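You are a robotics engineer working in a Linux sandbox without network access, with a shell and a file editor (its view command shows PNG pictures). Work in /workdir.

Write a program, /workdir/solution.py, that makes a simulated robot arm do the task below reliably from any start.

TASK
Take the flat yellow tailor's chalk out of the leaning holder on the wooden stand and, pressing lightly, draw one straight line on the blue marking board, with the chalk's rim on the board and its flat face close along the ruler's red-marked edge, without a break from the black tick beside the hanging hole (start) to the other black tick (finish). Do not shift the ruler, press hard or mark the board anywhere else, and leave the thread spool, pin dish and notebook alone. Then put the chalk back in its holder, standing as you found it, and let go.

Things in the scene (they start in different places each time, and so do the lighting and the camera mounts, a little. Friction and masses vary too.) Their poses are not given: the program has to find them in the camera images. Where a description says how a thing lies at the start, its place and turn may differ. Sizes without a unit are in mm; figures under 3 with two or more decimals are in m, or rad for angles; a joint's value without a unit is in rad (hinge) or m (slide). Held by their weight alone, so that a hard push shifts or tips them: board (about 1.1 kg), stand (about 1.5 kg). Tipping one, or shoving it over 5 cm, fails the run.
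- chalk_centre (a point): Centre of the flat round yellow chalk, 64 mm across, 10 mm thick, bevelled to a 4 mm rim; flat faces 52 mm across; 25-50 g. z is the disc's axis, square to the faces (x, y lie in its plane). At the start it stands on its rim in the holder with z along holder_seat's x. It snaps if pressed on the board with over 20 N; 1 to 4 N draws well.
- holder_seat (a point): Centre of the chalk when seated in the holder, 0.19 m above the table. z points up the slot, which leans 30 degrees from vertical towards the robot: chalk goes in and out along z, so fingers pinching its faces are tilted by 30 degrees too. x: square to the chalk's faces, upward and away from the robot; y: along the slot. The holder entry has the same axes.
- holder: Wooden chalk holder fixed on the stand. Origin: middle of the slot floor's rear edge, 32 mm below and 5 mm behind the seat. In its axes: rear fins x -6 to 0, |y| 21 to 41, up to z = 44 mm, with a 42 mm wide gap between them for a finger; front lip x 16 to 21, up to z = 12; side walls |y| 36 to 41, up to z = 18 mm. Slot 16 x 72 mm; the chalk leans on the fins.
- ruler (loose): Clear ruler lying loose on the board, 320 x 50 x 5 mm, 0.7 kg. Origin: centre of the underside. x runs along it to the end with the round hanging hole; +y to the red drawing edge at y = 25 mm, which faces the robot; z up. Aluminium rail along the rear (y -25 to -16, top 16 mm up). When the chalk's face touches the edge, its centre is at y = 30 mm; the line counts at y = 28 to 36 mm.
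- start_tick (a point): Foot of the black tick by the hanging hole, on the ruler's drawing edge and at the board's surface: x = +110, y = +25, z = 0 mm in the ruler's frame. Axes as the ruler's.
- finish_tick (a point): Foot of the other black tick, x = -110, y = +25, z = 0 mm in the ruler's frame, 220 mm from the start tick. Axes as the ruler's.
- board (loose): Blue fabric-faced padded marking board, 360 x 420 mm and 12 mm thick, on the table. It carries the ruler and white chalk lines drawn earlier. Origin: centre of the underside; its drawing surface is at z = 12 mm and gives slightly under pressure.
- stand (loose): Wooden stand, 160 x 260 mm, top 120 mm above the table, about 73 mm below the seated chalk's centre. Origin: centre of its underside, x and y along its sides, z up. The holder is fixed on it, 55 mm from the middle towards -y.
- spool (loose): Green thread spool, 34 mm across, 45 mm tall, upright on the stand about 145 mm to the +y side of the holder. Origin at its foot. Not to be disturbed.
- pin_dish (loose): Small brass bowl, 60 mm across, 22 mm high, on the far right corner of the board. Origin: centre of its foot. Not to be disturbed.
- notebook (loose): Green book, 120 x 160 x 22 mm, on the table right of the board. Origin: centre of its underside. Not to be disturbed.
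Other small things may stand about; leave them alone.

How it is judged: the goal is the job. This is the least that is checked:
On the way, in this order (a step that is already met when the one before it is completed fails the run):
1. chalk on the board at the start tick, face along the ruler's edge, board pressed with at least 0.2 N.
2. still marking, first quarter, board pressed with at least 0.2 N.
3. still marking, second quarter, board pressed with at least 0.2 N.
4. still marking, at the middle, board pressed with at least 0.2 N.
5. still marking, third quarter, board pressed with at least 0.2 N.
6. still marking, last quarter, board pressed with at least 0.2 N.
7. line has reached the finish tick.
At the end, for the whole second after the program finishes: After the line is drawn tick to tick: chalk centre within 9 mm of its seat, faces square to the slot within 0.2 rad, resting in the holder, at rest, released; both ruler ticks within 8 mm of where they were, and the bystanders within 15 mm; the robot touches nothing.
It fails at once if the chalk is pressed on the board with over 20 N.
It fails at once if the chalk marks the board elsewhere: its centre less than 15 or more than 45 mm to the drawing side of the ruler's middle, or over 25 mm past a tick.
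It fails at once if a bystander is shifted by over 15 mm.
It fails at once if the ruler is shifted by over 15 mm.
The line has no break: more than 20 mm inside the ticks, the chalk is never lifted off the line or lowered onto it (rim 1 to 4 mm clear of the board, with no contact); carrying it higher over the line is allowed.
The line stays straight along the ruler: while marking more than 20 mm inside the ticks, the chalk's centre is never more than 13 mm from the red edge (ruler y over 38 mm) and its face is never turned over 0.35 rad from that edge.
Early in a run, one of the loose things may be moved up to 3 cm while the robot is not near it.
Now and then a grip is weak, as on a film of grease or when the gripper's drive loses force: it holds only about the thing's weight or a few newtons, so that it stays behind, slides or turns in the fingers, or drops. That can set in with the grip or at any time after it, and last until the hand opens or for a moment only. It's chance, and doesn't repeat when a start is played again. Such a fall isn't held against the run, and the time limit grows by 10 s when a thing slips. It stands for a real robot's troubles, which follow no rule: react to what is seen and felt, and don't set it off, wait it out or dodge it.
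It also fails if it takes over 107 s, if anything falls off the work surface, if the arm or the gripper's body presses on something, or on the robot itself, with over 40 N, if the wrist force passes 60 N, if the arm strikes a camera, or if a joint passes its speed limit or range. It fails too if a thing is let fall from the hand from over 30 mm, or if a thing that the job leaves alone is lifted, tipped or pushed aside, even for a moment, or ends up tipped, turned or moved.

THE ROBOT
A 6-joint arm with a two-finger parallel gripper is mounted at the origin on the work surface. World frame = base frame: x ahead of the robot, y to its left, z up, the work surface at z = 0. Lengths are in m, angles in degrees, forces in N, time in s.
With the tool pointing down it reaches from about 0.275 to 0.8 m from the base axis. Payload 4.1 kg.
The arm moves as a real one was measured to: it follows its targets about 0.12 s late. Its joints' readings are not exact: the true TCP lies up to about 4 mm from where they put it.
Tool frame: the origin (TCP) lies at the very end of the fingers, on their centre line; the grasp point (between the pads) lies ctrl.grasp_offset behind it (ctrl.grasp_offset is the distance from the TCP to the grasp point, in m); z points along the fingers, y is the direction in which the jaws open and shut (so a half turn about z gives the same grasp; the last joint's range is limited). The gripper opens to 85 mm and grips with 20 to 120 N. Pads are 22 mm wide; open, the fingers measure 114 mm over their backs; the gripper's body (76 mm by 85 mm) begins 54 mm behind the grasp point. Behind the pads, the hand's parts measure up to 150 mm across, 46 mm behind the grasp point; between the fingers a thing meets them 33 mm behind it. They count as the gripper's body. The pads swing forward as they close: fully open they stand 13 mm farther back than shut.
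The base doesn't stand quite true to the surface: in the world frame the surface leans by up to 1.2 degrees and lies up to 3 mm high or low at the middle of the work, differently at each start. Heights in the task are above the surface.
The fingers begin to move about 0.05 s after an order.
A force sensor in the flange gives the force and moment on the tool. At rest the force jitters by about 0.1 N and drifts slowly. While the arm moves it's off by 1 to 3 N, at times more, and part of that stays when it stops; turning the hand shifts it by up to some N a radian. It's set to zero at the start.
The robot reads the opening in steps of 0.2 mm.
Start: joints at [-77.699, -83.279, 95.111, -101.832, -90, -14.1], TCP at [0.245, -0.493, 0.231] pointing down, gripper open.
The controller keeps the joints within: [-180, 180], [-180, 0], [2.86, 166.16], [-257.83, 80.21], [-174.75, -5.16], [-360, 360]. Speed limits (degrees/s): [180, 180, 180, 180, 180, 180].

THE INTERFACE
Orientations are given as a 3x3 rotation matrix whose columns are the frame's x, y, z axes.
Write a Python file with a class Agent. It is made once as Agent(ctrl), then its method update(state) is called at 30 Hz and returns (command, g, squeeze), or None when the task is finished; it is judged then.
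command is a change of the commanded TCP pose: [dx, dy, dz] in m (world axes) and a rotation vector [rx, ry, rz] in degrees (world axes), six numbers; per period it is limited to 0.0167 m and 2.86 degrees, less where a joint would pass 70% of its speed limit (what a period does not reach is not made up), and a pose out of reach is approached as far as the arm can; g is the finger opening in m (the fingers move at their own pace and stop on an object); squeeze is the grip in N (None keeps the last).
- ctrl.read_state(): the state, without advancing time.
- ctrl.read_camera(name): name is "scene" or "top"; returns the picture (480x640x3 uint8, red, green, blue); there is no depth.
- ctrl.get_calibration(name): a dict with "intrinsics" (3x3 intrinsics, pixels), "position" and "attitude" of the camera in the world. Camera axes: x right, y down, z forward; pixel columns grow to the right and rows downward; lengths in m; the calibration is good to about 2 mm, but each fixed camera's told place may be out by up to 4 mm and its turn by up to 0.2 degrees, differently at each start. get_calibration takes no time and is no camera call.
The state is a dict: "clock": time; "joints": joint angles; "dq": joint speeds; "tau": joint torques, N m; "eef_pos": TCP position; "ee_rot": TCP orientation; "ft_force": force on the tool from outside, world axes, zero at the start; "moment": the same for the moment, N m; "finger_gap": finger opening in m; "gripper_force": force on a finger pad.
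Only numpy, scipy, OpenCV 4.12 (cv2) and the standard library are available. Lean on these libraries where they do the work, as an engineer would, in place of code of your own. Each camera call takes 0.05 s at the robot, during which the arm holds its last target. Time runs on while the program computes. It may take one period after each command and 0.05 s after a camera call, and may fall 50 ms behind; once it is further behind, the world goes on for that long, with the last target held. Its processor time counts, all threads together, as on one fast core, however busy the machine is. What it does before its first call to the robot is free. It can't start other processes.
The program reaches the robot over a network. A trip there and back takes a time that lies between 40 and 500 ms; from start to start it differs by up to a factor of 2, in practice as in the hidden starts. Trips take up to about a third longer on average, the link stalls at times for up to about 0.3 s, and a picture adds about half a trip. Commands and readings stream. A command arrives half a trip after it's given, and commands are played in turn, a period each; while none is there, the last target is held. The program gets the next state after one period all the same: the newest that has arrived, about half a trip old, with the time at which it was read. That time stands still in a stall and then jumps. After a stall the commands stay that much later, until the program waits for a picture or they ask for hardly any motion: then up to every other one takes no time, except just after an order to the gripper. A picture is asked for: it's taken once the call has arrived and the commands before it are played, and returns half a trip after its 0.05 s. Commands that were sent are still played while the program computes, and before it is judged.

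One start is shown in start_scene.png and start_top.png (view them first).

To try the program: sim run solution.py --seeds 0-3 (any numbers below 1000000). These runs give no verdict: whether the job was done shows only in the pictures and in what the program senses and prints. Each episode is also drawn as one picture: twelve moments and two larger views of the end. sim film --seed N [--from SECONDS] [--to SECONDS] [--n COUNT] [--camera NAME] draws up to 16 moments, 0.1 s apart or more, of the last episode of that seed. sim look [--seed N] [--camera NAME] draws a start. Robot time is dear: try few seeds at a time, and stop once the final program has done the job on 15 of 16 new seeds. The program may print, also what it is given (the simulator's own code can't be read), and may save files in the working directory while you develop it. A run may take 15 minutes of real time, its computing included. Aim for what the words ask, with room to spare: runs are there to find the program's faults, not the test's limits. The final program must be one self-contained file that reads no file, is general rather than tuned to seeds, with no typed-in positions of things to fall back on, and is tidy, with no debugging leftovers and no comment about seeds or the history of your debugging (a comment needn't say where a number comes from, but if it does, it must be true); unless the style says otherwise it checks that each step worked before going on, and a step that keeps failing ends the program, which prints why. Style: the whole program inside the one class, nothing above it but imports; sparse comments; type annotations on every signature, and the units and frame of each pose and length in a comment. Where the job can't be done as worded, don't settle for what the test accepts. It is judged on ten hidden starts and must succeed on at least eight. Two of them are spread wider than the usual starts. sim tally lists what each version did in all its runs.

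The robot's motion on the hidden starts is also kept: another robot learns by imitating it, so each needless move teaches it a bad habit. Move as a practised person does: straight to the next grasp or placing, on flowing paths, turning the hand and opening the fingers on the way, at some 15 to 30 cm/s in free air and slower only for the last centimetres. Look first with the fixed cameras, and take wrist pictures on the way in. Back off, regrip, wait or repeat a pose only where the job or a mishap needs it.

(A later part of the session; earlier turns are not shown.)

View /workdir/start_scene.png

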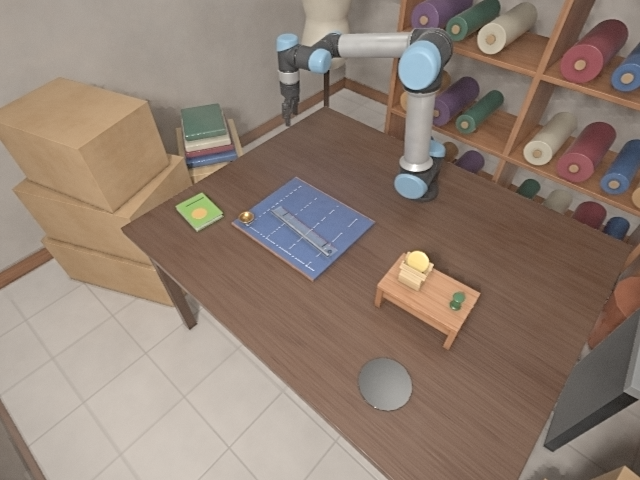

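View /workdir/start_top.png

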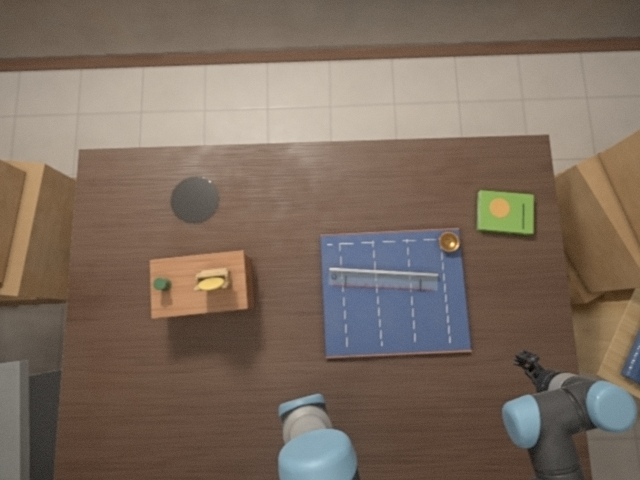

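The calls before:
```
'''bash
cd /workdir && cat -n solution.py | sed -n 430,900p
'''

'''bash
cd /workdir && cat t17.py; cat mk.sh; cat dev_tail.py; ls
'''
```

```text
   430	    def _clearest_frame(self, spot: np.ndarray, lying: np.ndarray, tip: np.ndarray) -> np.ndarray:
   431	        """Axes for the chalk lying on spot (m, world) in which the hand keeps clearest of the things."""
   432	        sections = ((0.011, 0.05, -0.01), (0.015, 0.06, -0.04), (0.02, 0.075, -0.065), (0.04, 0.045, -0.09),
   433	                    (0.045, 0.045, -0.16), (0.06, 0.06, -0.24), (0.0, 0.0, -0.27))  # m, tool frame: half x, half y, z
   434	        hand = np.array([(x * w, y * h, z) for x in (-1, 0, 1) for y in (-1, -0.7, 0.7, 1) for w, h, z in sections])
   435	        # Stand, holder, spool's end of the stand, ruler: planar pose, then centre and half size (m, own frame).
   436	        boxes = ((self.stand, (0, 0, 0.05), (0.08, 0.13, 0.05 if spot[2] > 0.06 else 0.07)),
   437	                 (self.stand, (0, -0.055, 0.16), (0.035, 0.041, 0.045)),
   438	                 (self.stand, (0, 0.09, 0.14), (0.07, 0.03, 0.025)),
   439	                 (self.ruler, (0, 0, 0.012), (0.16, 0.025, 0.012)))
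   440	        facing = self.stand[2] + np.pi
   441	
   442	        def merit(turn: float) -> float:
   443	            points = spot + (tip + hand @ lying.T) @ self._axes(facing + turn).T
   444	            room = min(np.linalg.norm(np.maximum(np.abs(
   445	                (points - self._place(pose, np.array([centre]))) @ self._axes(pose[2])) - half, 0), axis=1).min()
   446	                for pose, centre, half in boxes)
   447	            wrist = np.linalg.norm(points[-1, :2])  # m from the base axis
   448	            return min(room, 0.018) - 0.002 * abs(turn) - max(0.33 - wrist, wrist - 0.76, 0.0)
   449	
   450	        return self._axes(facing + max(np.radians(np.arange(-180, 180, 10)), key=merit))
   451	
   452	    # Poses of the things
   453	
   454	    def _axes(self, yaw: float) -> np.ndarray:
   455	        """Axes of a thing that stands on the table."""
   456	        return (Rotation.from_rotvec([self.table[2], -self.table[1], 0]) * Rotation.from_euler("z", yaw)).as_matrix()
   457	
   458	    def _place(self, poses: np.ndarray, points: np.ndarray) -> np.ndarray:
   459	        """World positions (m) of points (m, own frame, z above the table) of a thing at each of the planar poses."""
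   460	        x, y, yaw = np.moveaxis(poses, -1, 0)[..., None]
   461	        px, py, pz = points.T
   462	        foot = np.stack([x + np.cos(yaw) * px - np.sin(yaw) * py, y + np.sin(yaw) * px + np.cos(yaw) * py], -1)
   463	        height = self.table[0] + (foot - self.middle) @ self.table[1:] + pz
   464	        return np.concatenate([foot - pz[:, None] * self.table[1:], height[..., None]], -1)
   465	
   466	    def _seat(self) -> tuple[np.ndarray, np.ndarray]:
   467	        """Position (m, world) and axes of the holder's seat."""
   468	        lean = Rotation.from_euler("y", -self.LEAN).as_matrix()
   469	        return self._place(self.stand, self.SEAT[None])[0], self._axes(self.stand[2]) @ lean
   470	
   471	    def _grasp_pose(self, forward: float = 0.002) -> tuple[np.ndarray, np.ndarray]:
   472	        """TCP position (m, world) and rotation at the seat; forward (m, holder x) lets the rear finger touch first."""
   473	        seat, axes = self._seat()
   474	        return seat + axes @ [self.slot_bias + self.PLAY + forward, 0, -self.BITE], -axes[:, [1, 0, 2]]
   475	
   476	    def _line(self) -> tuple[np.ndarray, np.ndarray]:
   477	        """The chalk's centre (m, world) at the start of the line, and the ruler's axes."""
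   478	        start = np.array([[self.LINE_X, self.LINE_Y, self.BOARD_Z + self.RADIUS]])  # m, ruler xy, z above the table
   479	        return self._place(self.ruler, start)[0], self._axes(self.ruler[2])
   480	
   481	    def _in_hand(self) -> np.ndarray:
   482	        """Where the cameras should see the held chalk's centre (m, world)."""
   483	        return self.pos - (self.BITE + 0.003) * self.rot[:, 2]
   484	
   485	    def _draw_rotation(self, axes: np.ndarray) -> np.ndarray:
   486	        return axes @ Rotation.from_euler("y", np.pi - self.PULL).as_matrix()
   487	
   488	    # Motion and touch
   489	
   490	    def _move(self, legs: Sequence[Leg], blend: int = 15) -> Steps:
   491	        """Runs through the legs from rest to rest, rounding corners and speed over blend periods."""
   492	        knots = np.array([np.r_[pos, self._turn(rot)] for pos, rot, _ in [(self.pos, self.rot, 0.0), *legs]])
   493	        change = np.diff(knots, axis=0)
   494	        spans = np.maximum(np.linalg.norm(change[:, :3], axis=1) / [leg[2] for leg in legs],
   495	                           np.linalg.norm(change[:, 3:], axis=1) / self.TURN_SPEED)
   496	        times = np.r_[0, np.cumsum(spans + 1e-6)] / self.DT
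   497	        ticks = np.arange(2 - blend, times[-1] + blend)
   498	        window = np.hanning(blend + 2)[1:-1]
   499	        path = np.stack([np.convolve(np.interp(ticks, times, k), window / window.sum(), "valid") for k in knots.T], 1)
   500	        for point in path:
   501	            self.pos, self.rot = point[:3], (Rotation.from_rotvec(point[3:]) * self.NEUTRAL).as_matrix()
   502	            yield
   503	
   504	    def _curve(self, controls: Sequence[np.ndarray], rot: np.ndarray) -> list[Leg]:
   505	        """Legs along a Bezier curve (control points in m, world), turning the hand to rot on the way."""
   506	        points = BPoly(np.array(controls)[:, None], [0, 1])(np.linspace(0, 1, 30))
   507	        travelled = np.cumsum(np.linalg.norm(np.diff(points, axis=0), axis=1)) + 1e-9
   508	        share = travelled / travelled[-1]
   509	        turns = self._turn(self.rot) + np.outer(share**2 * (3 - 2 * share), self._turn(rot) - self._turn(self.rot))
   510	        rots = (Rotation.from_rotvec(turns) * self.NEUTRAL).as_matrix()
   511	        speeds = np.minimum(self.FREE_SPEED, 0.12 + 3 * np.minimum(travelled, travelled[-1] - travelled))
   512	        wrists = np.linalg.norm((points[1:] - self.LEVER * rots[:, :, 2])[:, :2], axis=1)  # m from the base axis
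   513	        speeds = np.minimum(speeds, np.maximum(2 * (wrists - 0.12), 0.08))  # the first joint turns fast near it
   514	        return list(zip(points[1:], rots, speeds))
   515	
   516	    def _turn(self, rot: np.ndarray) -> np.ndarray:
   517	        """Rotation vector (rad, world) from the neutral hand; blending these never winds the wrist up."""
   518	        return (Rotation.from_matrix(rot) * self.NEUTRAL.inv()).as_rotvec()
   519	
   520	    def _line_up(self, goal: np.ndarray, rot: np.ndarray, up: np.ndarray) -> list[Leg]:
   521	        """A leg onto the line through goal (m, world) along up, if the hand is off it."""
   522	        if np.linalg.norm(np.cross(goal - self.pos, up)) < 0.005:
   523	            return []
   524	        return [(goal + (self.CLEAR - 0.005) * up, rot, self.NEAR_SPEED)]
   525	
   526	    def _feel(self, goal: np.ndarray, rot: np.ndarray, up: np.ndarray, margin: float, beyond: float, overrun: float,
   527	              touches: Callable[[], bool]) -> Steps:
   528	        """Comes down along -up on goal (m, world) until touches() holds; returns whether it did.
   529	
   530	        From margin before the goal to beyond past it, the arm overruns a contact only by overrun (all m along up).
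   531	        """
   532	        first = height = (self.pos - goal) @ up
   533	        aside, turn = self.pos - goal - first * up, Rotation.from_matrix(self.rot @ rot.T).as_rotvec()
   534	        speed = 0.0
   535	        while not touches():
   536	            if height <= -beyond:
   537	                return False
   538	            speed = min(speed + 0.4 * self.DT, self.NEAR_SPEED, max(overrun, 1.1 * (height - margin)) / self.lag)
   539	            if self.stale < 3 or height > 0.02:
   540	                height -= speed * self.DT
   541	            left = np.clip(2 * height / max(first, 0.001) - 1, 0.0, 1.0)  # lined up by halfway
   542	            left = left**2 * (3 - 2 * left)
   543	            self.pos, self.rot = goal + height * up + left * aside, Rotation.from_rotvec(left * turn).as_matrix() @ rot
   544	            yield
   545	        return True
   546	
   547	    def _brake(self, periods: int) -> Steps:
   548	        step = self.step
   549	        for share in np.linspace(1, 0, periods + 1)[1:]:
   550	            self.pos = self.pos + share * step
   551	            yield
   552	
   553	    def _is_firm(self) -> bool:
   554	        return bool(self.state["gripper_force"] > 0.7 * self.SQUEEZE)
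   555	
   556	    def _wait(self, seconds: float) -> Steps:
   557	        for _ in range(round(seconds / self.DT)):
   558	            yield
   559	
   560	    def _sense(self, state: dict[str, Any]) -> None:
   561	        self.state = state
   562	        self.wrenches.append(np.r_[state["ft_force"], state["moment"]])
   563	
   564	    def _wrench(self, count: int) -> np.ndarray:
   565	        """Force (N) and moment (N m), world axes, averaged over the newest readings."""
   566	        return np.mean(list(self.wrenches)[-count:], axis=0)
   567	
   568	    def _side_force(self, rest: np.ndarray) -> np.ndarray:
   569	        """Force (N, world) across the fingertips, taken from the moment, which is far steadier than the force."""
   570	        return np.cross((self._wrench(1) - rest)[3:], self.rot[:, 2]) / self.LEVER
   571	
   572	    def _pressure(self, rest: np.ndarray, axes: np.ndarray, sliding: float) -> float:
   573	        """Force (N) of the chalk on the board, from the moment; sliding (0 to 1) allows for the rim's drag."""
   574	        lever = self.LEVER * np.sin(self.PULL) + 0.35 * sliding * (self.LEVER * np.cos(self.PULL) + self.RADIUS)
   575	        return float((rest - self._wrench(1))[3:] @ axes[:, 1] / lever)
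   576	
   577	    # Seeing
   578	
   579	    def _look(self) -> None:
   580	        self.images = {name: self.ctrl.read_camera(name).astype(np.float32) for name in self.CAMERAS}
   581	        self.wrenches.clear()
   582	        self._sense(self.ctrl.read_state())
   583	
   584	    def _stop_and_look(self) -> Steps:
   585	        yield from self._wait(0.07)
   586	        self._look()
   587	        if np.linalg.norm(self.state["eef_pos"] - self.pos) > 0.003:  # the arm did not get where it was sent
   588	            self.pos, self.rot = self.sent = self.state["eef_pos"].copy(), self.state["ee_rot"].copy()
   589	        if self.state["finger_gap"] < self.held - 0.006:
   590	            self.held = 0.0
   591	            raise self.Mishap("the chalk slipped out of the fingers")
   592	
   593	    def _survey(self) -> None:
   594	        """Finds stand and ruler, then adjusts them, the table's plane and both cameras to agree with the pictures."""
   595	        chalk, strip = self._rough_chalk(), self._rough_ruler()
   596	        fits, yaw, turns = {}, 0.0, 20
   597	        for name in self.CAMERAS:
   598	            seat = self._unproject(self.cams[name], self._yellow_centre(name, chalk), chalk, self.UP)
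   599	
   600	            def score(pivots: np.ndarray) -> np.ndarray:
   601	                return self._stand_score((name,), self._about_seat(pivots))
   602	
   603	            pivot, edges = self._search(score, np.r_[seat[:2], yaw], (0.003, 0.003, 0.035), (2, 2, turns), 6)
   604	            strip, match = self._fit_ruler(name, strip)
   605	            fits[name], yaw, turns = (self._about_seat(pivot[None])[0], strip), pivot[2], 0.5
   606	            if edges < 0.2 or match < 0.15:
   607	                raise self.Failure(f"the {name} camera does not show the stand and the ruler clearly")
   608	        corners = self.STAND_TOP * [[-1, 0.5, 1], [0, -1, 1]]  # m, stand frame
   609	        ticks = np.array([[x, self.RED_Y, self.RULER_Z] for x in (-self.TICK_X, self.TICK_X)])  # m, ruler frame
   610	
   611	        def landmarks(name: str, stand: np.ndarray, ruler: np.ndarray) -> np.ndarray:
   612	            return self._project(self.cams[name], np.vstack([self._place(stand, corners), self._place(ruler, ticks)]))
   613	
   614	        seen = np.array([landmarks(name, *fits[name]) for name in self.CAMERAS])
   615	        noise = np.array([[0.25, 0.25, 0.12, 0.12], [0.4, 0.4, 0.3, 0.3]])[..., None]  # px
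   616	        # Expected errors: each camera's place (m) and turn, the table's plane, the stand's and the ruler's pose.
   617	        scale = np.r_[([0.0025] * 3 + [0.002] * 3) * 2, 0.002, 0.011, 0.011, [0.1] * 6]
   618	        self.middle = (chalk[:2] + strip[:2]) / 2
   619	
   620	        def misfit(unknowns: np.ndarray) -> np.ndarray:
   621	            top, scene, self.table, stand_fix, ruler_fix = np.split(unknowns * scale, [6, 12, 15, 18])
   622	            self.stand, self.ruler = fits["top"][0] + stand_fix, fits["top"][1] + ruler_fix
   623	            for name, fix in zip(self.CAMERAS, (top, scene)):
   624	                k, pos, rot = self.told[name]
   625	                self.cams[name] = k, pos + fix[:3], cv2.Rodrigues(fix[3:])[0] @ rot
   626	            model = np.array([landmarks(name, self.stand, self.ruler) for name in self.CAMERAS])
   627	            return np.r_[((model - seen) / noise).ravel(), unknowns]
   628	
   629	        misfit(least_squares(misfit, np.zeros(len(scale)), max_nfev=3).x)
   630	
   631	    def _follow_stand(self) -> None:
   632	        """Finds the stand again if its edges are no longer where they were."""
   633	        def score(poses: np.ndarray) -> np.ndarray:
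   634	            return self._stand_score(self.CAMERAS, poses)
   635	
   636	        pose, match = self._search(score, self.stand, (0.005, 0.005, 0.045), (7, 7, 4), 6)
   637	        shift = np.abs((pose - self.stand) * [1, 1, 0.05]).max()  # m, world, at the holder
   638	        if match > max(0.3, 1.15 * score(self.stand[None])[0]) and shift > 0.0015:
   639	            self.stand = pose
   640	
   641	    def _follow_ruler(self) -> None:
   642	        """Follows the ruler if what the hand leaves in view of it has moved since the bare pictures, and moves those."""
   643	        xs, ys = np.arange(-0.166, 0.167, 0.002), np.arange(-0.028, 0.029, 0.002)  # m, ruler frame
   644	        grid = np.stack(np.meshgrid(xs, ys, [self.RULER_Z]), -1).reshape(-1, 3)
   645	        views = []
   646	        for name in self.CAMERAS:
   647	            greys = (np.log(images[name][..., 1] + 20) for images in (self.bare_board, self.images))
   648	            before, now = (cv2.GaussianBlur(g, (0, 0), 1.0) - cv2.GaussianBlur(g, (0, 0), 2.5) for g in greys)
   649	            marks = self._sample(before, self._project(self.cams[name], self._place(self.ruler[None], grid)))[0]
   650	            # The ends tell most about the pose and are hidden least, so they get most of the points.
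   651	            strongest = np.argsort(-np.abs(marks))
   652	            at_end = np.abs(grid[strongest, 0]) > 0.1
   653	            kept = np.r_[strongest[at_end][:600:4], strongest[~at_end][:600:12]]
   654	            views.append((self.cams[name], now, grid[kept], marks[kept]))
< truncated lines 226-267 >
... guess) + np.stack(np.meshgrid(*[np.arange(-20, 21)] * 2), -1)
   697	        yellow = self._yellowness(self._sample(self.images[name], grid))
   698	        return grid[yellow >= 0.5 * np.percentile(yellow, 97)].mean(0)
   699	
   700	    def _find_fallen(self) -> np.ndarray | None:
   701	        """The spot (m, world) that the chalk lies on: a patch in the top camera that is newly yellow."""
   702	        cam, earlier = self.cams["top"], self.bare_board
   703	        old = cv2.dilate((self._yellowness(earlier["top"]) > 0.03).astype(np.uint8), np.ones((3, 3)))
   704	        yellow = (self._yellowness(self.images["top"]) > 0.04).astype(np.uint8)
   705	        yellow = cv2.morphologyEx(yellow, cv2.MORPH_OPEN, np.ones((5, 5)))
   706	        count, labels, stats, centres = cv2.connectedComponentsWithStats(yellow)
   707	        fresh = np.bincount(labels[old == 0], minlength=count)[1:]
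   708	        if count < 2 or fresh.max() < 120:
   709	            return None
   710	        label = 1 + fresh.argmax()
   711	        red, _, blue = np.median(earlier["top"][labels == label], axis=0)
   712	        stand, axes = self._place(self.stand, np.zeros((1, 3)))[0], self._axes(self.stand[2])
   713	        for height in (self.STAND_TOP[2], self.BOARD_Z if blue > 1.1 * red else 0.0):
   714	            plane = stand + (height + 0.007) * axes[:, 2]
   715	            spot = self._unproject(cam, centres[label], plane, axes[:, 2]) - 0.007 * axes[:, 2]
   716	            if (np.abs((spot - stand) @ axes) < self.STAND_TOP + [0, 0, 1]).all():
   717	                break
   718	        width = np.sqrt(stats[label, cv2.CC_STAT_AREA] * 4 / np.pi) * np.linalg.norm(spot - cam[1]) / cam[0][0, 0]
   719	        return spot if abs(width - 2 * self.RADIUS) < 0.011 and 0.25 < np.linalg.norm(spot[:2]) < 0.8 else None
   720	
   721	    def _chalk_over_board(self) -> np.ndarray:
   722	        """The held chalk's centre (m, world) as both cameras see it, so their errors cancel against the ruler's."""
   723	        centre = self._see_held_chalk(self.CAMERAS, self.bare_board, self._in_hand())
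   724	        if centre is None:
   725	            raise self.Mishap("the chalk is not seen in the fingers")
   726	        return centre
   727	
   728	    def _see_held_chalk(self, names: Sequence[str], background: Images, guess: np.ndarray) -> np.ndarray | None:
   729	        """The held chalk's centre near guess (m, world); one camera alone finds it only within its own plane."""
   730	        matchers = {name: self._chalk_matcher(name, background, guess) for name in names}
   731	
   732	        def match(offsets: np.ndarray) -> np.ndarray:  # offsets: m, tool axes
   733	            return np.array([matchers[n](self._project(self.cams[n], guess + offsets @ self.rot.T)) for n in names])
   734	
   735	        def likelihood(offsets: np.ndarray) -> np.ndarray:  # the chalk can slide in its plane, but not out of it
   736	            x, y, z = offsets.T
   737	            prior = (y / 0.004) ** 2 / 2 + 2 * np.log(1 + (x**2 + z**2) / 0.007**2)
   738	            return -6 * np.log(match(offsets)[:, 0]).sum(0) - prior
   739	
   740	        depth = len(names) - 1
   741	        offset = self._search(likelihood, (0, 0, 0), (0.004, 0.003, 0.004), (7, 2 * depth, 7), 1)[0]
   742	        offset = self._search(likelihood, offset, (0.002, 0.0015, 0.002), (2, 2 * depth, 2), 5)[0]
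   743	        return guess + self.rot @ offset if match(offset[None])[:, 1].max() > 20 else None
   744	
   745	    def _chalk_matcher(self, name: str, background: Images, centre: np.ndarray) -> Score:
   746	        """Draws the chalk held at centre (m, world); the result gives misfit and colour strength for trial pixels."""
   747	        cam, rot = self.cams[name], self.rot
   748	        half, fine = 19, 4  # px around the centre, samples per px
   749	        size = (2 * half + 1) * fine
   750	        corner = self._project(cam, centre) - half
   751	        view = (cam[1] - centre) / np.linalg.norm(cam[1] - centre)
   752	
   753	        def fill(canvas: np.ndarray, points: np.ndarray, value: Sequence[float]) -> np.ndarray:
   754	            """Paints the hull of points (m, tool axes, from the centre)."""
   755	            pixels = (self._project(cam, centre + points @ rot.T) - corner) * fine + fine // 2
   756	            return cv2.fillConvexPoly(canvas, cv2.convexHull(np.round(pixels * 16).astype(np.int32)), value, shift=4)
   757	
   758	        def soften(plane: np.ndarray, sigma: float) -> np.ndarray:
   759	            blurred = cv2.GaussianBlur(plane, (0, 0), sigma * fine)
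   760	            return blurred[fine // 2::fine, fine // 2::fine].reshape(-1, *plane.shape[2:])
   761	
   762	        chalk = np.zeros((size, size, 4), np.float32)  # coverage and surface normal
   763	        for (r0, h0), (r1, h1) in itertools.pairwise(self.PROFILE):
   764	            for a, b in itertools.pairwise(np.linspace(0, 2 * np.pi, 33)):
   765	                normal = np.array([(h0 - h1) * np.cos((a + b) / 2), r1 - r0, (h0 - h1) * np.sin((a + b) / 2)])
   766	                if rot @ normal @ view > 0:
   767	                    facet = [(r * np.cos(t), h, r * np.sin(t)) for r, h in ((r0, h0), (r1, h1)) for t in (a, b)]
   768	                    fill(chalk, np.array(facet), (1.0, *normal / np.linalg.norm(normal)))
   769	        chalk[..., 1:] -= chalk[..., :1] * chalk[chalk[..., 0] > 0, 1:].mean(0)
   770	        near = np.sign(rot[:, 1] @ view)
   771	        # The hand as boxes (m, tool axes, from the chalk's centre): far finger, near finger, knuckles, body.
   772	        far_pad, *blocks = [np.array(list(itertools.product(*box))) for box in (
   773	            ((-0.011, 0.011), (-0.005 * near, -0.013 * near), (self.BITE, -0.05)),
   774	            ((-0.011, 0.011), (0.005 * near, 0.013 * near), (self.BITE, -0.05)),
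   775	            ((-0.02, 0.02), (-0.05, 0.05), (-0.042, -0.1)), ((-0.038, 0.038), (-0.04, 0.04), (-0.066, -0.12)))]
   776	        hand = fill(np.zeros((size, size), np.float32), far_pad, (1.0,)) * (1 - chalk[..., 0])
   777	        for block in blocks:
   778	            fill(hand, block, (1.0,))
   779	
   780	        blur = 1.7  # px, of the cameras' colour
   781	        grid = np.stack(np.meshgrid(*[np.arange(-half, half + 1)] * 2), -1).reshape(-1, 2)
   782	        shown = soften(chalk * (1 - hand[..., None]), blur)
   783	        # The chalk's shading is free, and the background is the earlier picture's, possibly in shadow.
   784	        weight = (soften(chalk[..., 0], 2.5) > 0.03) * np.exp(-4 * soften(hand, 1.85))
   785	        used = weight > 0.05
   786	        basis = (np.c_[shown, soften(hand, blur)] * weight[:, None])[used]
   787	        ridge = np.diag([0, 0.015, 0.015, 0.015, 0.003]) * (basis[:, 0] @ basis[:, 0])
   788	        solver = np.linalg.solve(basis.T @ basis + ridge, basis.T)
   789	        free = 1 - soften(np.maximum(chalk[..., 0], hand), blur)[used]
   790	        now, before = (images[name] @ np.float32([0.5, 0.5, -1.0]) for images in (self.images, background))
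   791	
   792	        def matcher(centres: np.ndarray) -> np.ndarray:
   793	            pixels = grid[used] + centres[:, None]
   794	            seen, back = self._sample(now, pixels) * weight[used], self._sample(before, pixels) * weight[used] * free
   795	            seen_rest, back_rest = (v - v @ solver.T @ basis.T for v in (seen, back))
   796	            light = np.clip((seen_rest * back_rest).sum(1) / (back_rest**2).sum(1), 0.6, 1.1)[:, None]
   797	            strength = (seen - light * back) @ solver[0]
   798	            misfit = ((seen_rest - light * back_rest) ** 2).mean(1) + 4 + 0.4 * np.minimum(strength - 25, 0) ** 2
   799	            return np.array([misfit, strength])
   800	
   801	        return matcher
   802	
   803	    def _about_seat(self, pivots: np.ndarray) -> np.ndarray:
   804	        """The stand's planar poses from the seat's (x, y, yaw), world frame."""
   805	        return np.c_[self._place(pivots, -self.SEAT[None] * [1, 1, 0])[:, 0, :2], pivots[:, 2]]
   806	
   807	    def _stand_score(self, names: Sequence[str], poses: np.ndarray) -> np.ndarray:
   808	        """How well the edges of the stand's top show at each planar pose; only clean edges are used."""
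   809	        total = 0.0
   810	        for name in names:
   811	            sides = [[-1, 0, 0], [1, 0, 0], [0, 1, 0]] if name == "top" else [[-1, 0, 0], [0, -1, 0]]
   812	            outward = np.repeat(sides, 18, axis=0)
   813	            along = np.cross(self.UP, outward) * np.tile(np.linspace(-0.9, 0.9, 18), len(sides))[:, None]
   814	            edge = (outward + along + self.UP) * self.STAND_TOP  # m, stand frame
   815	            inner, outer = (self._colours(name, self._place(poses, edge + d * outward)) for d in (-0.0025, 0.0025))
   816	            step = inner - outer
   817	            total += (np.tanh((step[..., 0] - step[..., 2]) / 25) + np.tanh(np.abs(step[..., 1]) / 40)).mean(1) / 2
   818	        return total / len(names)
   819	
   820	    def _rough_ruler(self) -> np.ndarray:
   821	        """Planar pose of the pale strip on the blue board in the top camera, its +y towards the robot."""
   822	        red, green, blue = cv2.split(self.images["top"])
   823	        blueness = (blue - red) / (red + green + blue + 1)
   824	        mask = cv2.morphologyEx((blueness > 0.05).astype(np.uint8), cv2.MORPH_CLOSE, np.ones((7, 7)))
   825	        outlines = cv2.findContours(mask, cv2.RETR_EXTERNAL, cv2.CHAIN_APPROX_SIMPLE)[0]
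   826	        if not outlines:
   827	            raise self.Failure("the board is not seen")
   828	        board = cv2.fillConvexPoly(np.zeros_like(mask), cv2.convexHull(max(outlines, key=cv2.contourArea)), 1)
   829	        board = cv2.erode(board, np.ones((5, 5))) > 0
   830	        pale = board & (blueness < 0.7 * np.median(blueness[board])) & (blueness > -0.03)
   831	        pale = cv2.morphologyEx(pale.astype(np.uint8), cv2.MORPH_OPEN, np.ones((7, 7)))
   832	        count, labels, stats, _ = cv2.connectedComponentsWithStats(pale)
   833	        if count < 2:
   834	            raise self.Failure("the ruler is not seen")
   835	        pixels = np.argwhere(labels == 1 + stats[1:, cv2.CC_STAT_AREA].argmax())[:, ::-1].astype(float)
   836	        points = self._unproject(self.cams["top"], pixels, self.RULER_Z * self.UP, self.UP)[:, :2]
   837	        centre, along = points.mean(0), np.linalg.eigh(np.cov(points.T))[1][:, 1]
   838	        along = along * np.sign(along[1] * centre[0] - along[0] * centre[1])
   839	        return np.r_[centre, np.arctan2(along[1], along[0])]
   840	
   841	    def _fit_ruler(self, name: str, pose: np.ndarray) -> tuple[np.ndarray, float]:
   842	        """The ruler's planar pose near pose, and the match: across from the red edge, along from ticks and hole."""
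   843	        red, blue, grey = (self.images[name] @ np.float32(m) for m in ((1, -1, 0), (-0.6, -0.6, 1), (0.3, 0.59, 0.11)))
   844	
   845	        def shifted(moves: np.ndarray) -> np.ndarray:  # moves: x, y (m, ruler frame) and yaw
   846	            return np.c_[self._place(pose, moves * [1, 1, 0])[:, :2], pose[2] + moves[:, 2]]
   847	
   848	        def read(plane: np.ndarray, moves: np.ndarray, xs: np.ndarray, ys: np.ndarray) -> np.ndarray:
   849	            """Samples the ruler's top at xs by ys (m, ruler frame) for each move."""
   850	            points = self._place(shifted(moves), np.stack(np.meshgrid(xs, ys, [self.RULER_Z]), -1).reshape(-1, 3))
   851	            return self._sample(plane, self._project(self.cams[name], points)).reshape(len(moves), len(ys), len(xs))
   852	
   853	        def stripe_score(moves: np.ndarray) -> np.ndarray:
   854	            xs, ys = np.linspace(-0.14, 0.14, 56), self.RED_Y + np.array([-0.012, 0.0, 0.012])
   855	            v, w = (read(plane, moves, xs, ys).reshape(len(moves), 3, 7, 8).mean(3) for plane in (red, blue))
   856	            ridge, step = v[:, 1] - np.maximum(v[:, 0], v[:, 2]), w[:, 2] - w[:, 0]
   857	            return (np.tanh(ridge / 10) + np.tanh(step / 20)).mean(1) / 2
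   858	
   859	        def edge_score(moves: np.ndarray) -> np.ndarray:
   860	            xs = np.linspace(-0.14, 0.14, 70)
   861	            v = read(red, moves, xs, self.RED_Y + np.array([-0.009, -0.002, 0.002, 0.009]))
   862	            w = read(grey, moves, xs, self.RED_Y + np.array([-0.0025, 0.0025]))
   863	            ridge, step = v[:, 1] + v[:, 2] - v[:, 0] - v[:, 3], w[:, 0] - w[:, 1]
   864	            return (np.tanh(ridge / 40) + 0.4 * np.tanh(step / 30)).mean(1)
   865	
   866	        def mark_score(moves: np.ndarray) -> np.ndarray:
   867	            xs = np.add.outer([-self.TICK_X, self.TICK_X], [-0.005, 0, 0.005]).ravel()
   868	            v = read(grey, moves, xs, np.linspace(0, 0.018, 8)).mean(1).reshape(-1, 2, 3)
   869	            xs = self.HOLE_X + np.array([-0.011, -0.005, 0.005, 0.011])
   870	            hole = read(grey, moves, xs, np.linspace(-0.003, 0.003, 3))
   871	            ticks = np.tanh((np.minimum(v[..., 0], v[..., 2]) - v[..., 1]) / 25).sum(1)
   872	            return (ticks + np.tanh(hole.mean(1) @ [[1, 0], [-1, 0], [0, -1], [0, 1]] / 25).mean(1)) / 3
   873	
   874	        move, stripe = self._search(stripe_score, (0, 0, 0), (0, 0.003, 0.025), (0, 8, 6), 3)
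   875	        pose = shifted(self._search(edge_score, move, (0, 0.001, 0.008), (0, 2, 2), 5)[0][None])[0]
   876	        move, marks = self._search(mark_score, (0, 0, 0), (0.001, 0, 0), (26, 0, 0), 3)
   877	        return shifted(move[None])[0], min(stripe, marks)
   878	
   879	    @staticmethod
   880	    def _search(score: Score, guess: Sequence[float], steps: Sequence[float],
   881	                counts: Sequence[float], levels: int) -> tuple[np.ndarray, float]:
   882	        """Maximises score within counts steps of guess, then on ever finer grids around the best."""
   883	        best, value = np.array(guess, float), -np.inf
   884	        for level in range(levels):
   885	            reach = counts if level == 0 else np.sign(counts)
   886	            trials = best + np.array(list(itertools.product(*[np.arange(-n, n + 1) for n in reach]))) * steps / 2**level
   887	            values = score(trials)
   888	            best, value = trials[values.argmax()], float(values.max())
   889	        return best, value
   890	
   891	    @staticmethod
   892	    def _yellowness(image: np.ndarray) -> np.ndarray:
   893	        red, green, blue = cv2.split(image)
   894	        return (green - blue - np.maximum(red - green, 4 * (green - red))) / (red + green + blue + 30)
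   895	
   896	    @staticmethod
   897	    def _sample(image: np.ndarray, pixels: np.ndarray) -> np.ndarray:
   898	        return cv2.remap(image, pixels.astype(np.float32), None, cv2.INTER_LINEAR, borderMode=cv2.BORDER_REPLICATE)
   899	
   900	    @staticmethod
```

```text
from t6 import *
import time
rng=np.random.default_rng(0); np.set_printoptions(suppress=True)
F={f[5:11]:f for f in sorted(glob.glob('runs/*'))}
for f in F.values():
    d,a=load(f); P=d['pics']
    H=[p for p in P if p['st']['eef_pos'][2]<.085 and p['st']['finger_gap']<.012]
    if not H: continue
    a.images=a.bare_board=fl(P[0]); a._survey(); r0=a.ruler
    a.images=fl(P[1]); a._follow_ruler(); s1=(a.ruler is r0,round(a.dbg[1],2),round(float(a.dbg[2]),2))
    a.bare_board=B=a.images; a.images=fl(H[0]); t=time.process_time(); a._follow_ruler(); t=time.process_time()-t; s2=(a.ruler is r0,round(a.dbg[1],2),round(float(a.dbg[2]),2))
    E=[]
    for k in range(4):
        th=rng.uniform(0,6.28); m=[.005,.015,.03,.03][k]; r=r0+[m*np.cos(th),m*np.sin(th),rng.uniform(-4,4)*m]; nb={}
        o=np.array([(x,y,.017) for x,y in((-.172,-.04),(.172,-.04),(.172,.032),(-.172,.032))])
        for n in a.CAMERAS:
            old,new=(np.float32(a._project(a.cams[n],a._place(p,o))) for p in (r0,r)); mk=lambda q:cv2.fillConvexPoly(np.zeros((480,640),'u1'),q.round().astype('i4'),1)
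            bg=cv2.inpaint(B[n].astype('u1'),mk(old),3,cv2.INPAINT_TELEA).astype('f4'); w=cv2.warpPerspective(B[n],cv2.getPerspectiveTransform(old,new),(640,480),flags=cv2.INTER_CUBIC)
            nb[n]=np.where(mk(new)[...,None]>0,np.clip(w,0,255),bg)
        a.ruler,a.bare_board=r,nb; a._follow_ruler(); q=a.ruler-r0; x=a._axes(r0[2])[:2,:2]
        E.append('%.1f/%.1f(%.2f)'%(abs(q[:2]@x[:,1])*1e3+abs(q[2])*110,abs(q[:2]@x[:,0])*1e3,a.dbg[1]))
    print(f[5:11],round(np.degrees(r0[2])),s1,s2,round(t,2),*E)
cat solution.py dev_tail.py > dev.py; sed 's/PROBE=False/PROBE=True/' dev.py > probe.py

import pickle as _pk, time as _t
Base=Agent
class Agent(Base):
    PROBE=False
    def __init__(s,ctrl):
        s.log=[];s.pics=[];s.info={};s.matches=[]
        super().__init__(ctrl)
        s.id='%06d'%(abs(s.told['top'][1][0]*1e8)%1e6); print('id',s.id); s.fn='/workdir/runs/%s_%d.pkl'%(s.id,_t.time()%1e6)
    def tag(s):
        g=s.job;n='';
        while g is not None and getattr(g,'gi_code',None):
            if g.gi_code.co_name not in('_move','_wait'): n=g.gi_code.co_name
            g=g.gi_yieldfrom
        return n
    def update(s,st):
        try: r=super().update(st)
        except Exception:
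            s.dump(); raise
        s.log.append(dict(st,cmd=s.pos.copy(),g=s.gap,tag=s.tag()))
        if r is None:
            s.dump(); H=[l for l in s.log if l['tag'] in('_carry_to_board','_land','_feel','_stroke','_put_back') and l['g']==0 and l['gripper_force']<45]
            if H: print('WEAK %.1f-%.1f min %.0f'%(H[0]['clock'],H[-1]['clock'],min(l['gripper_force'] for l in H)))
        return r
    def dump(s):
        _pk.dump(dict(log=s.log,pics=s.pics,told=s.told,info=s.info),open(s.fn,'wb'))
    def _look(s):
        super()._look()
        s.pics.append(dict(im={n:i.astype('u1') for n,i in s.images.items()},st=s.state,cams=dict(s.cams),table=s.table.copy(),middle=s.middle,ruler=s.ruler,stand=s.stand))
        if len(s.pics)>3: s.dump()
    def _survey(s):
        super()._survey(); print('lag %.2f'%s.lag,'seat',(s._seat()[0]*1e3).round(1),'yaw %.1f'%np.degrees(s.stand[2]),'ruler',(s.ruler*[1e3,1e3,57.3]).round(1),'table',(s.table*1e3).round(1))
    def _follow_stand(s):
        p=s.stand; super()._follow_stand()
        if p is not s.stand: print('STAND moved t=%.1f'%s.state['clock'],((s.stand-p)*[1e3,1e3,57.3]).round(1))
    def _follow_ruler(s):
        p=s.ruler; super()._follow_ruler()
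        if p is not s.ruler: print('RULER moved t=%.1f'%s.state['clock'],((s.ruler-p)*[1e3,1e3,57.3]).round(1))
    def _see_held_chalk(s,n,b,g):
        c=super()._see_held_chalk(n,b,g); print('in hand' if len(n)>1 else 'slip',None if c is None else ((c-(s.pos if len(n)>1 else g))@s.rot*1e3).round(1)); return c
    def _feel(s,goal,rot,up,*a):
        t=s.state['clock']; f=s._wrench(1); r=yield from super()._feel(goal,rot,up,*a)
        if up is s.UP: s.info['touch']=s.state['eef_pos']
        print('feel t=%.1f'%t,r,'margin %.1f'%(a[0]*1e3),'err %.1f mm, %.1f s'%((s.state['eef_pos']-goal)@up*1e3,s.state['clock']-t)); return r
    def _pinch(s,*a):
        p=s.pos; n=len(s.log); yield from super()._pinch(*a)
        M=np.array([l['moment'] for l in s.log[n+10:]]); print('pinch shift %.1f peak %.1f N end %.1f'%((s.pos-p)@-s.rot[:,1]*1e3,np.linalg.norm(M-M[0],axis=1).max()/.28,np.linalg.norm(M[-1]-M[0])/.28))
    def probe(s,axes,key):
        p0=s.pos.copy(); y=axes[:,1]
        yield from s._move([(p0+[0,0,.0012],s.rot,.02)],5); yield from s._wait(.6); rest=s._wrench(5)
        while s._side_force(rest)@y<0.3 and (p0-s.pos)@y<.018:
            s.pos=s.pos-y*np.clip(.0008-(s.state['eef_pos']-s.pos)@y,0,.0001); yield
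        d=(p0-s.state['eef_pos'])@y; s.info[key]=s.state['eef_pos']; print(key,'y = %.1f'%(29.2+d*1e3))
        yield from s._move([(p0+[0,0,.0012],s.rot,.02),(p0,s.rot,.004)],5); yield from s._wait(.5)
    def _stroke(s,fin,axes,rest):
        if s.PROBE: yield from s.probe(axes,'p0')
        n=len(s.log); z0=s.state['eef_pos'][2]; r=yield from super()._stroke(fin,axes,rest)
        if len(s.log)-n<40: return r
        L=s.log[n:]; F=np.array([l['ft_force']-rest[:3] for l in L]); M=np.array([l['moment']-rest[3:] for l in L])
        N=-M@axes[:,1]/.222; Fz=np.convolve(F[:,2],np.ones(5)/5,'valid'); S=np.cross(M,s.rot[:,2])@axes[:,1]/.28
        print('stroke %.1f s  N(M) %.1f..%.1f mean %.1f  Fz %.1f..%.1f mean %.1f side %.1f..%.1f slope %.4f seen %.4f'%(len(L)/30,N[25:].min(),N[25:].max(),N[25:].mean(),Fz[20:].min(),Fz.max(),Fz[25:].mean(),S[25:].min(),S[25:].max(),(s.state['eef_pos'][2]-z0+.0002)/.222,-axes[2,0]))
        if s.PROBE and r: yield from s.probe(axes,'p1')
        return r
a.png
b.png
c.png
cal.py
cal_tail.py
data
dev.py
dev_tail.py
exp.pkl
exp.py
exp0.pkl
exp_tail.py
fit2.py
force.py
force_tail.py
gf.py
grab.py
kin.py
m.py
m2.py
m3.py
mk.sh
per.py
pics
pl.py
plot.py
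probe.py
runs
runs_old
scene_all.png
solution.py
start_scene.png
start_top.png
t1.py
t10.py
t11.py
t12.py
t13.py
t14.py
t15.py
t16.py
t17.py
t2.py
t3.py
t4.py
t5.py
t6.py
t7.py
t8.py
t9.py
top_all.png
v.py
vf.py
vh.py
vp.py
```

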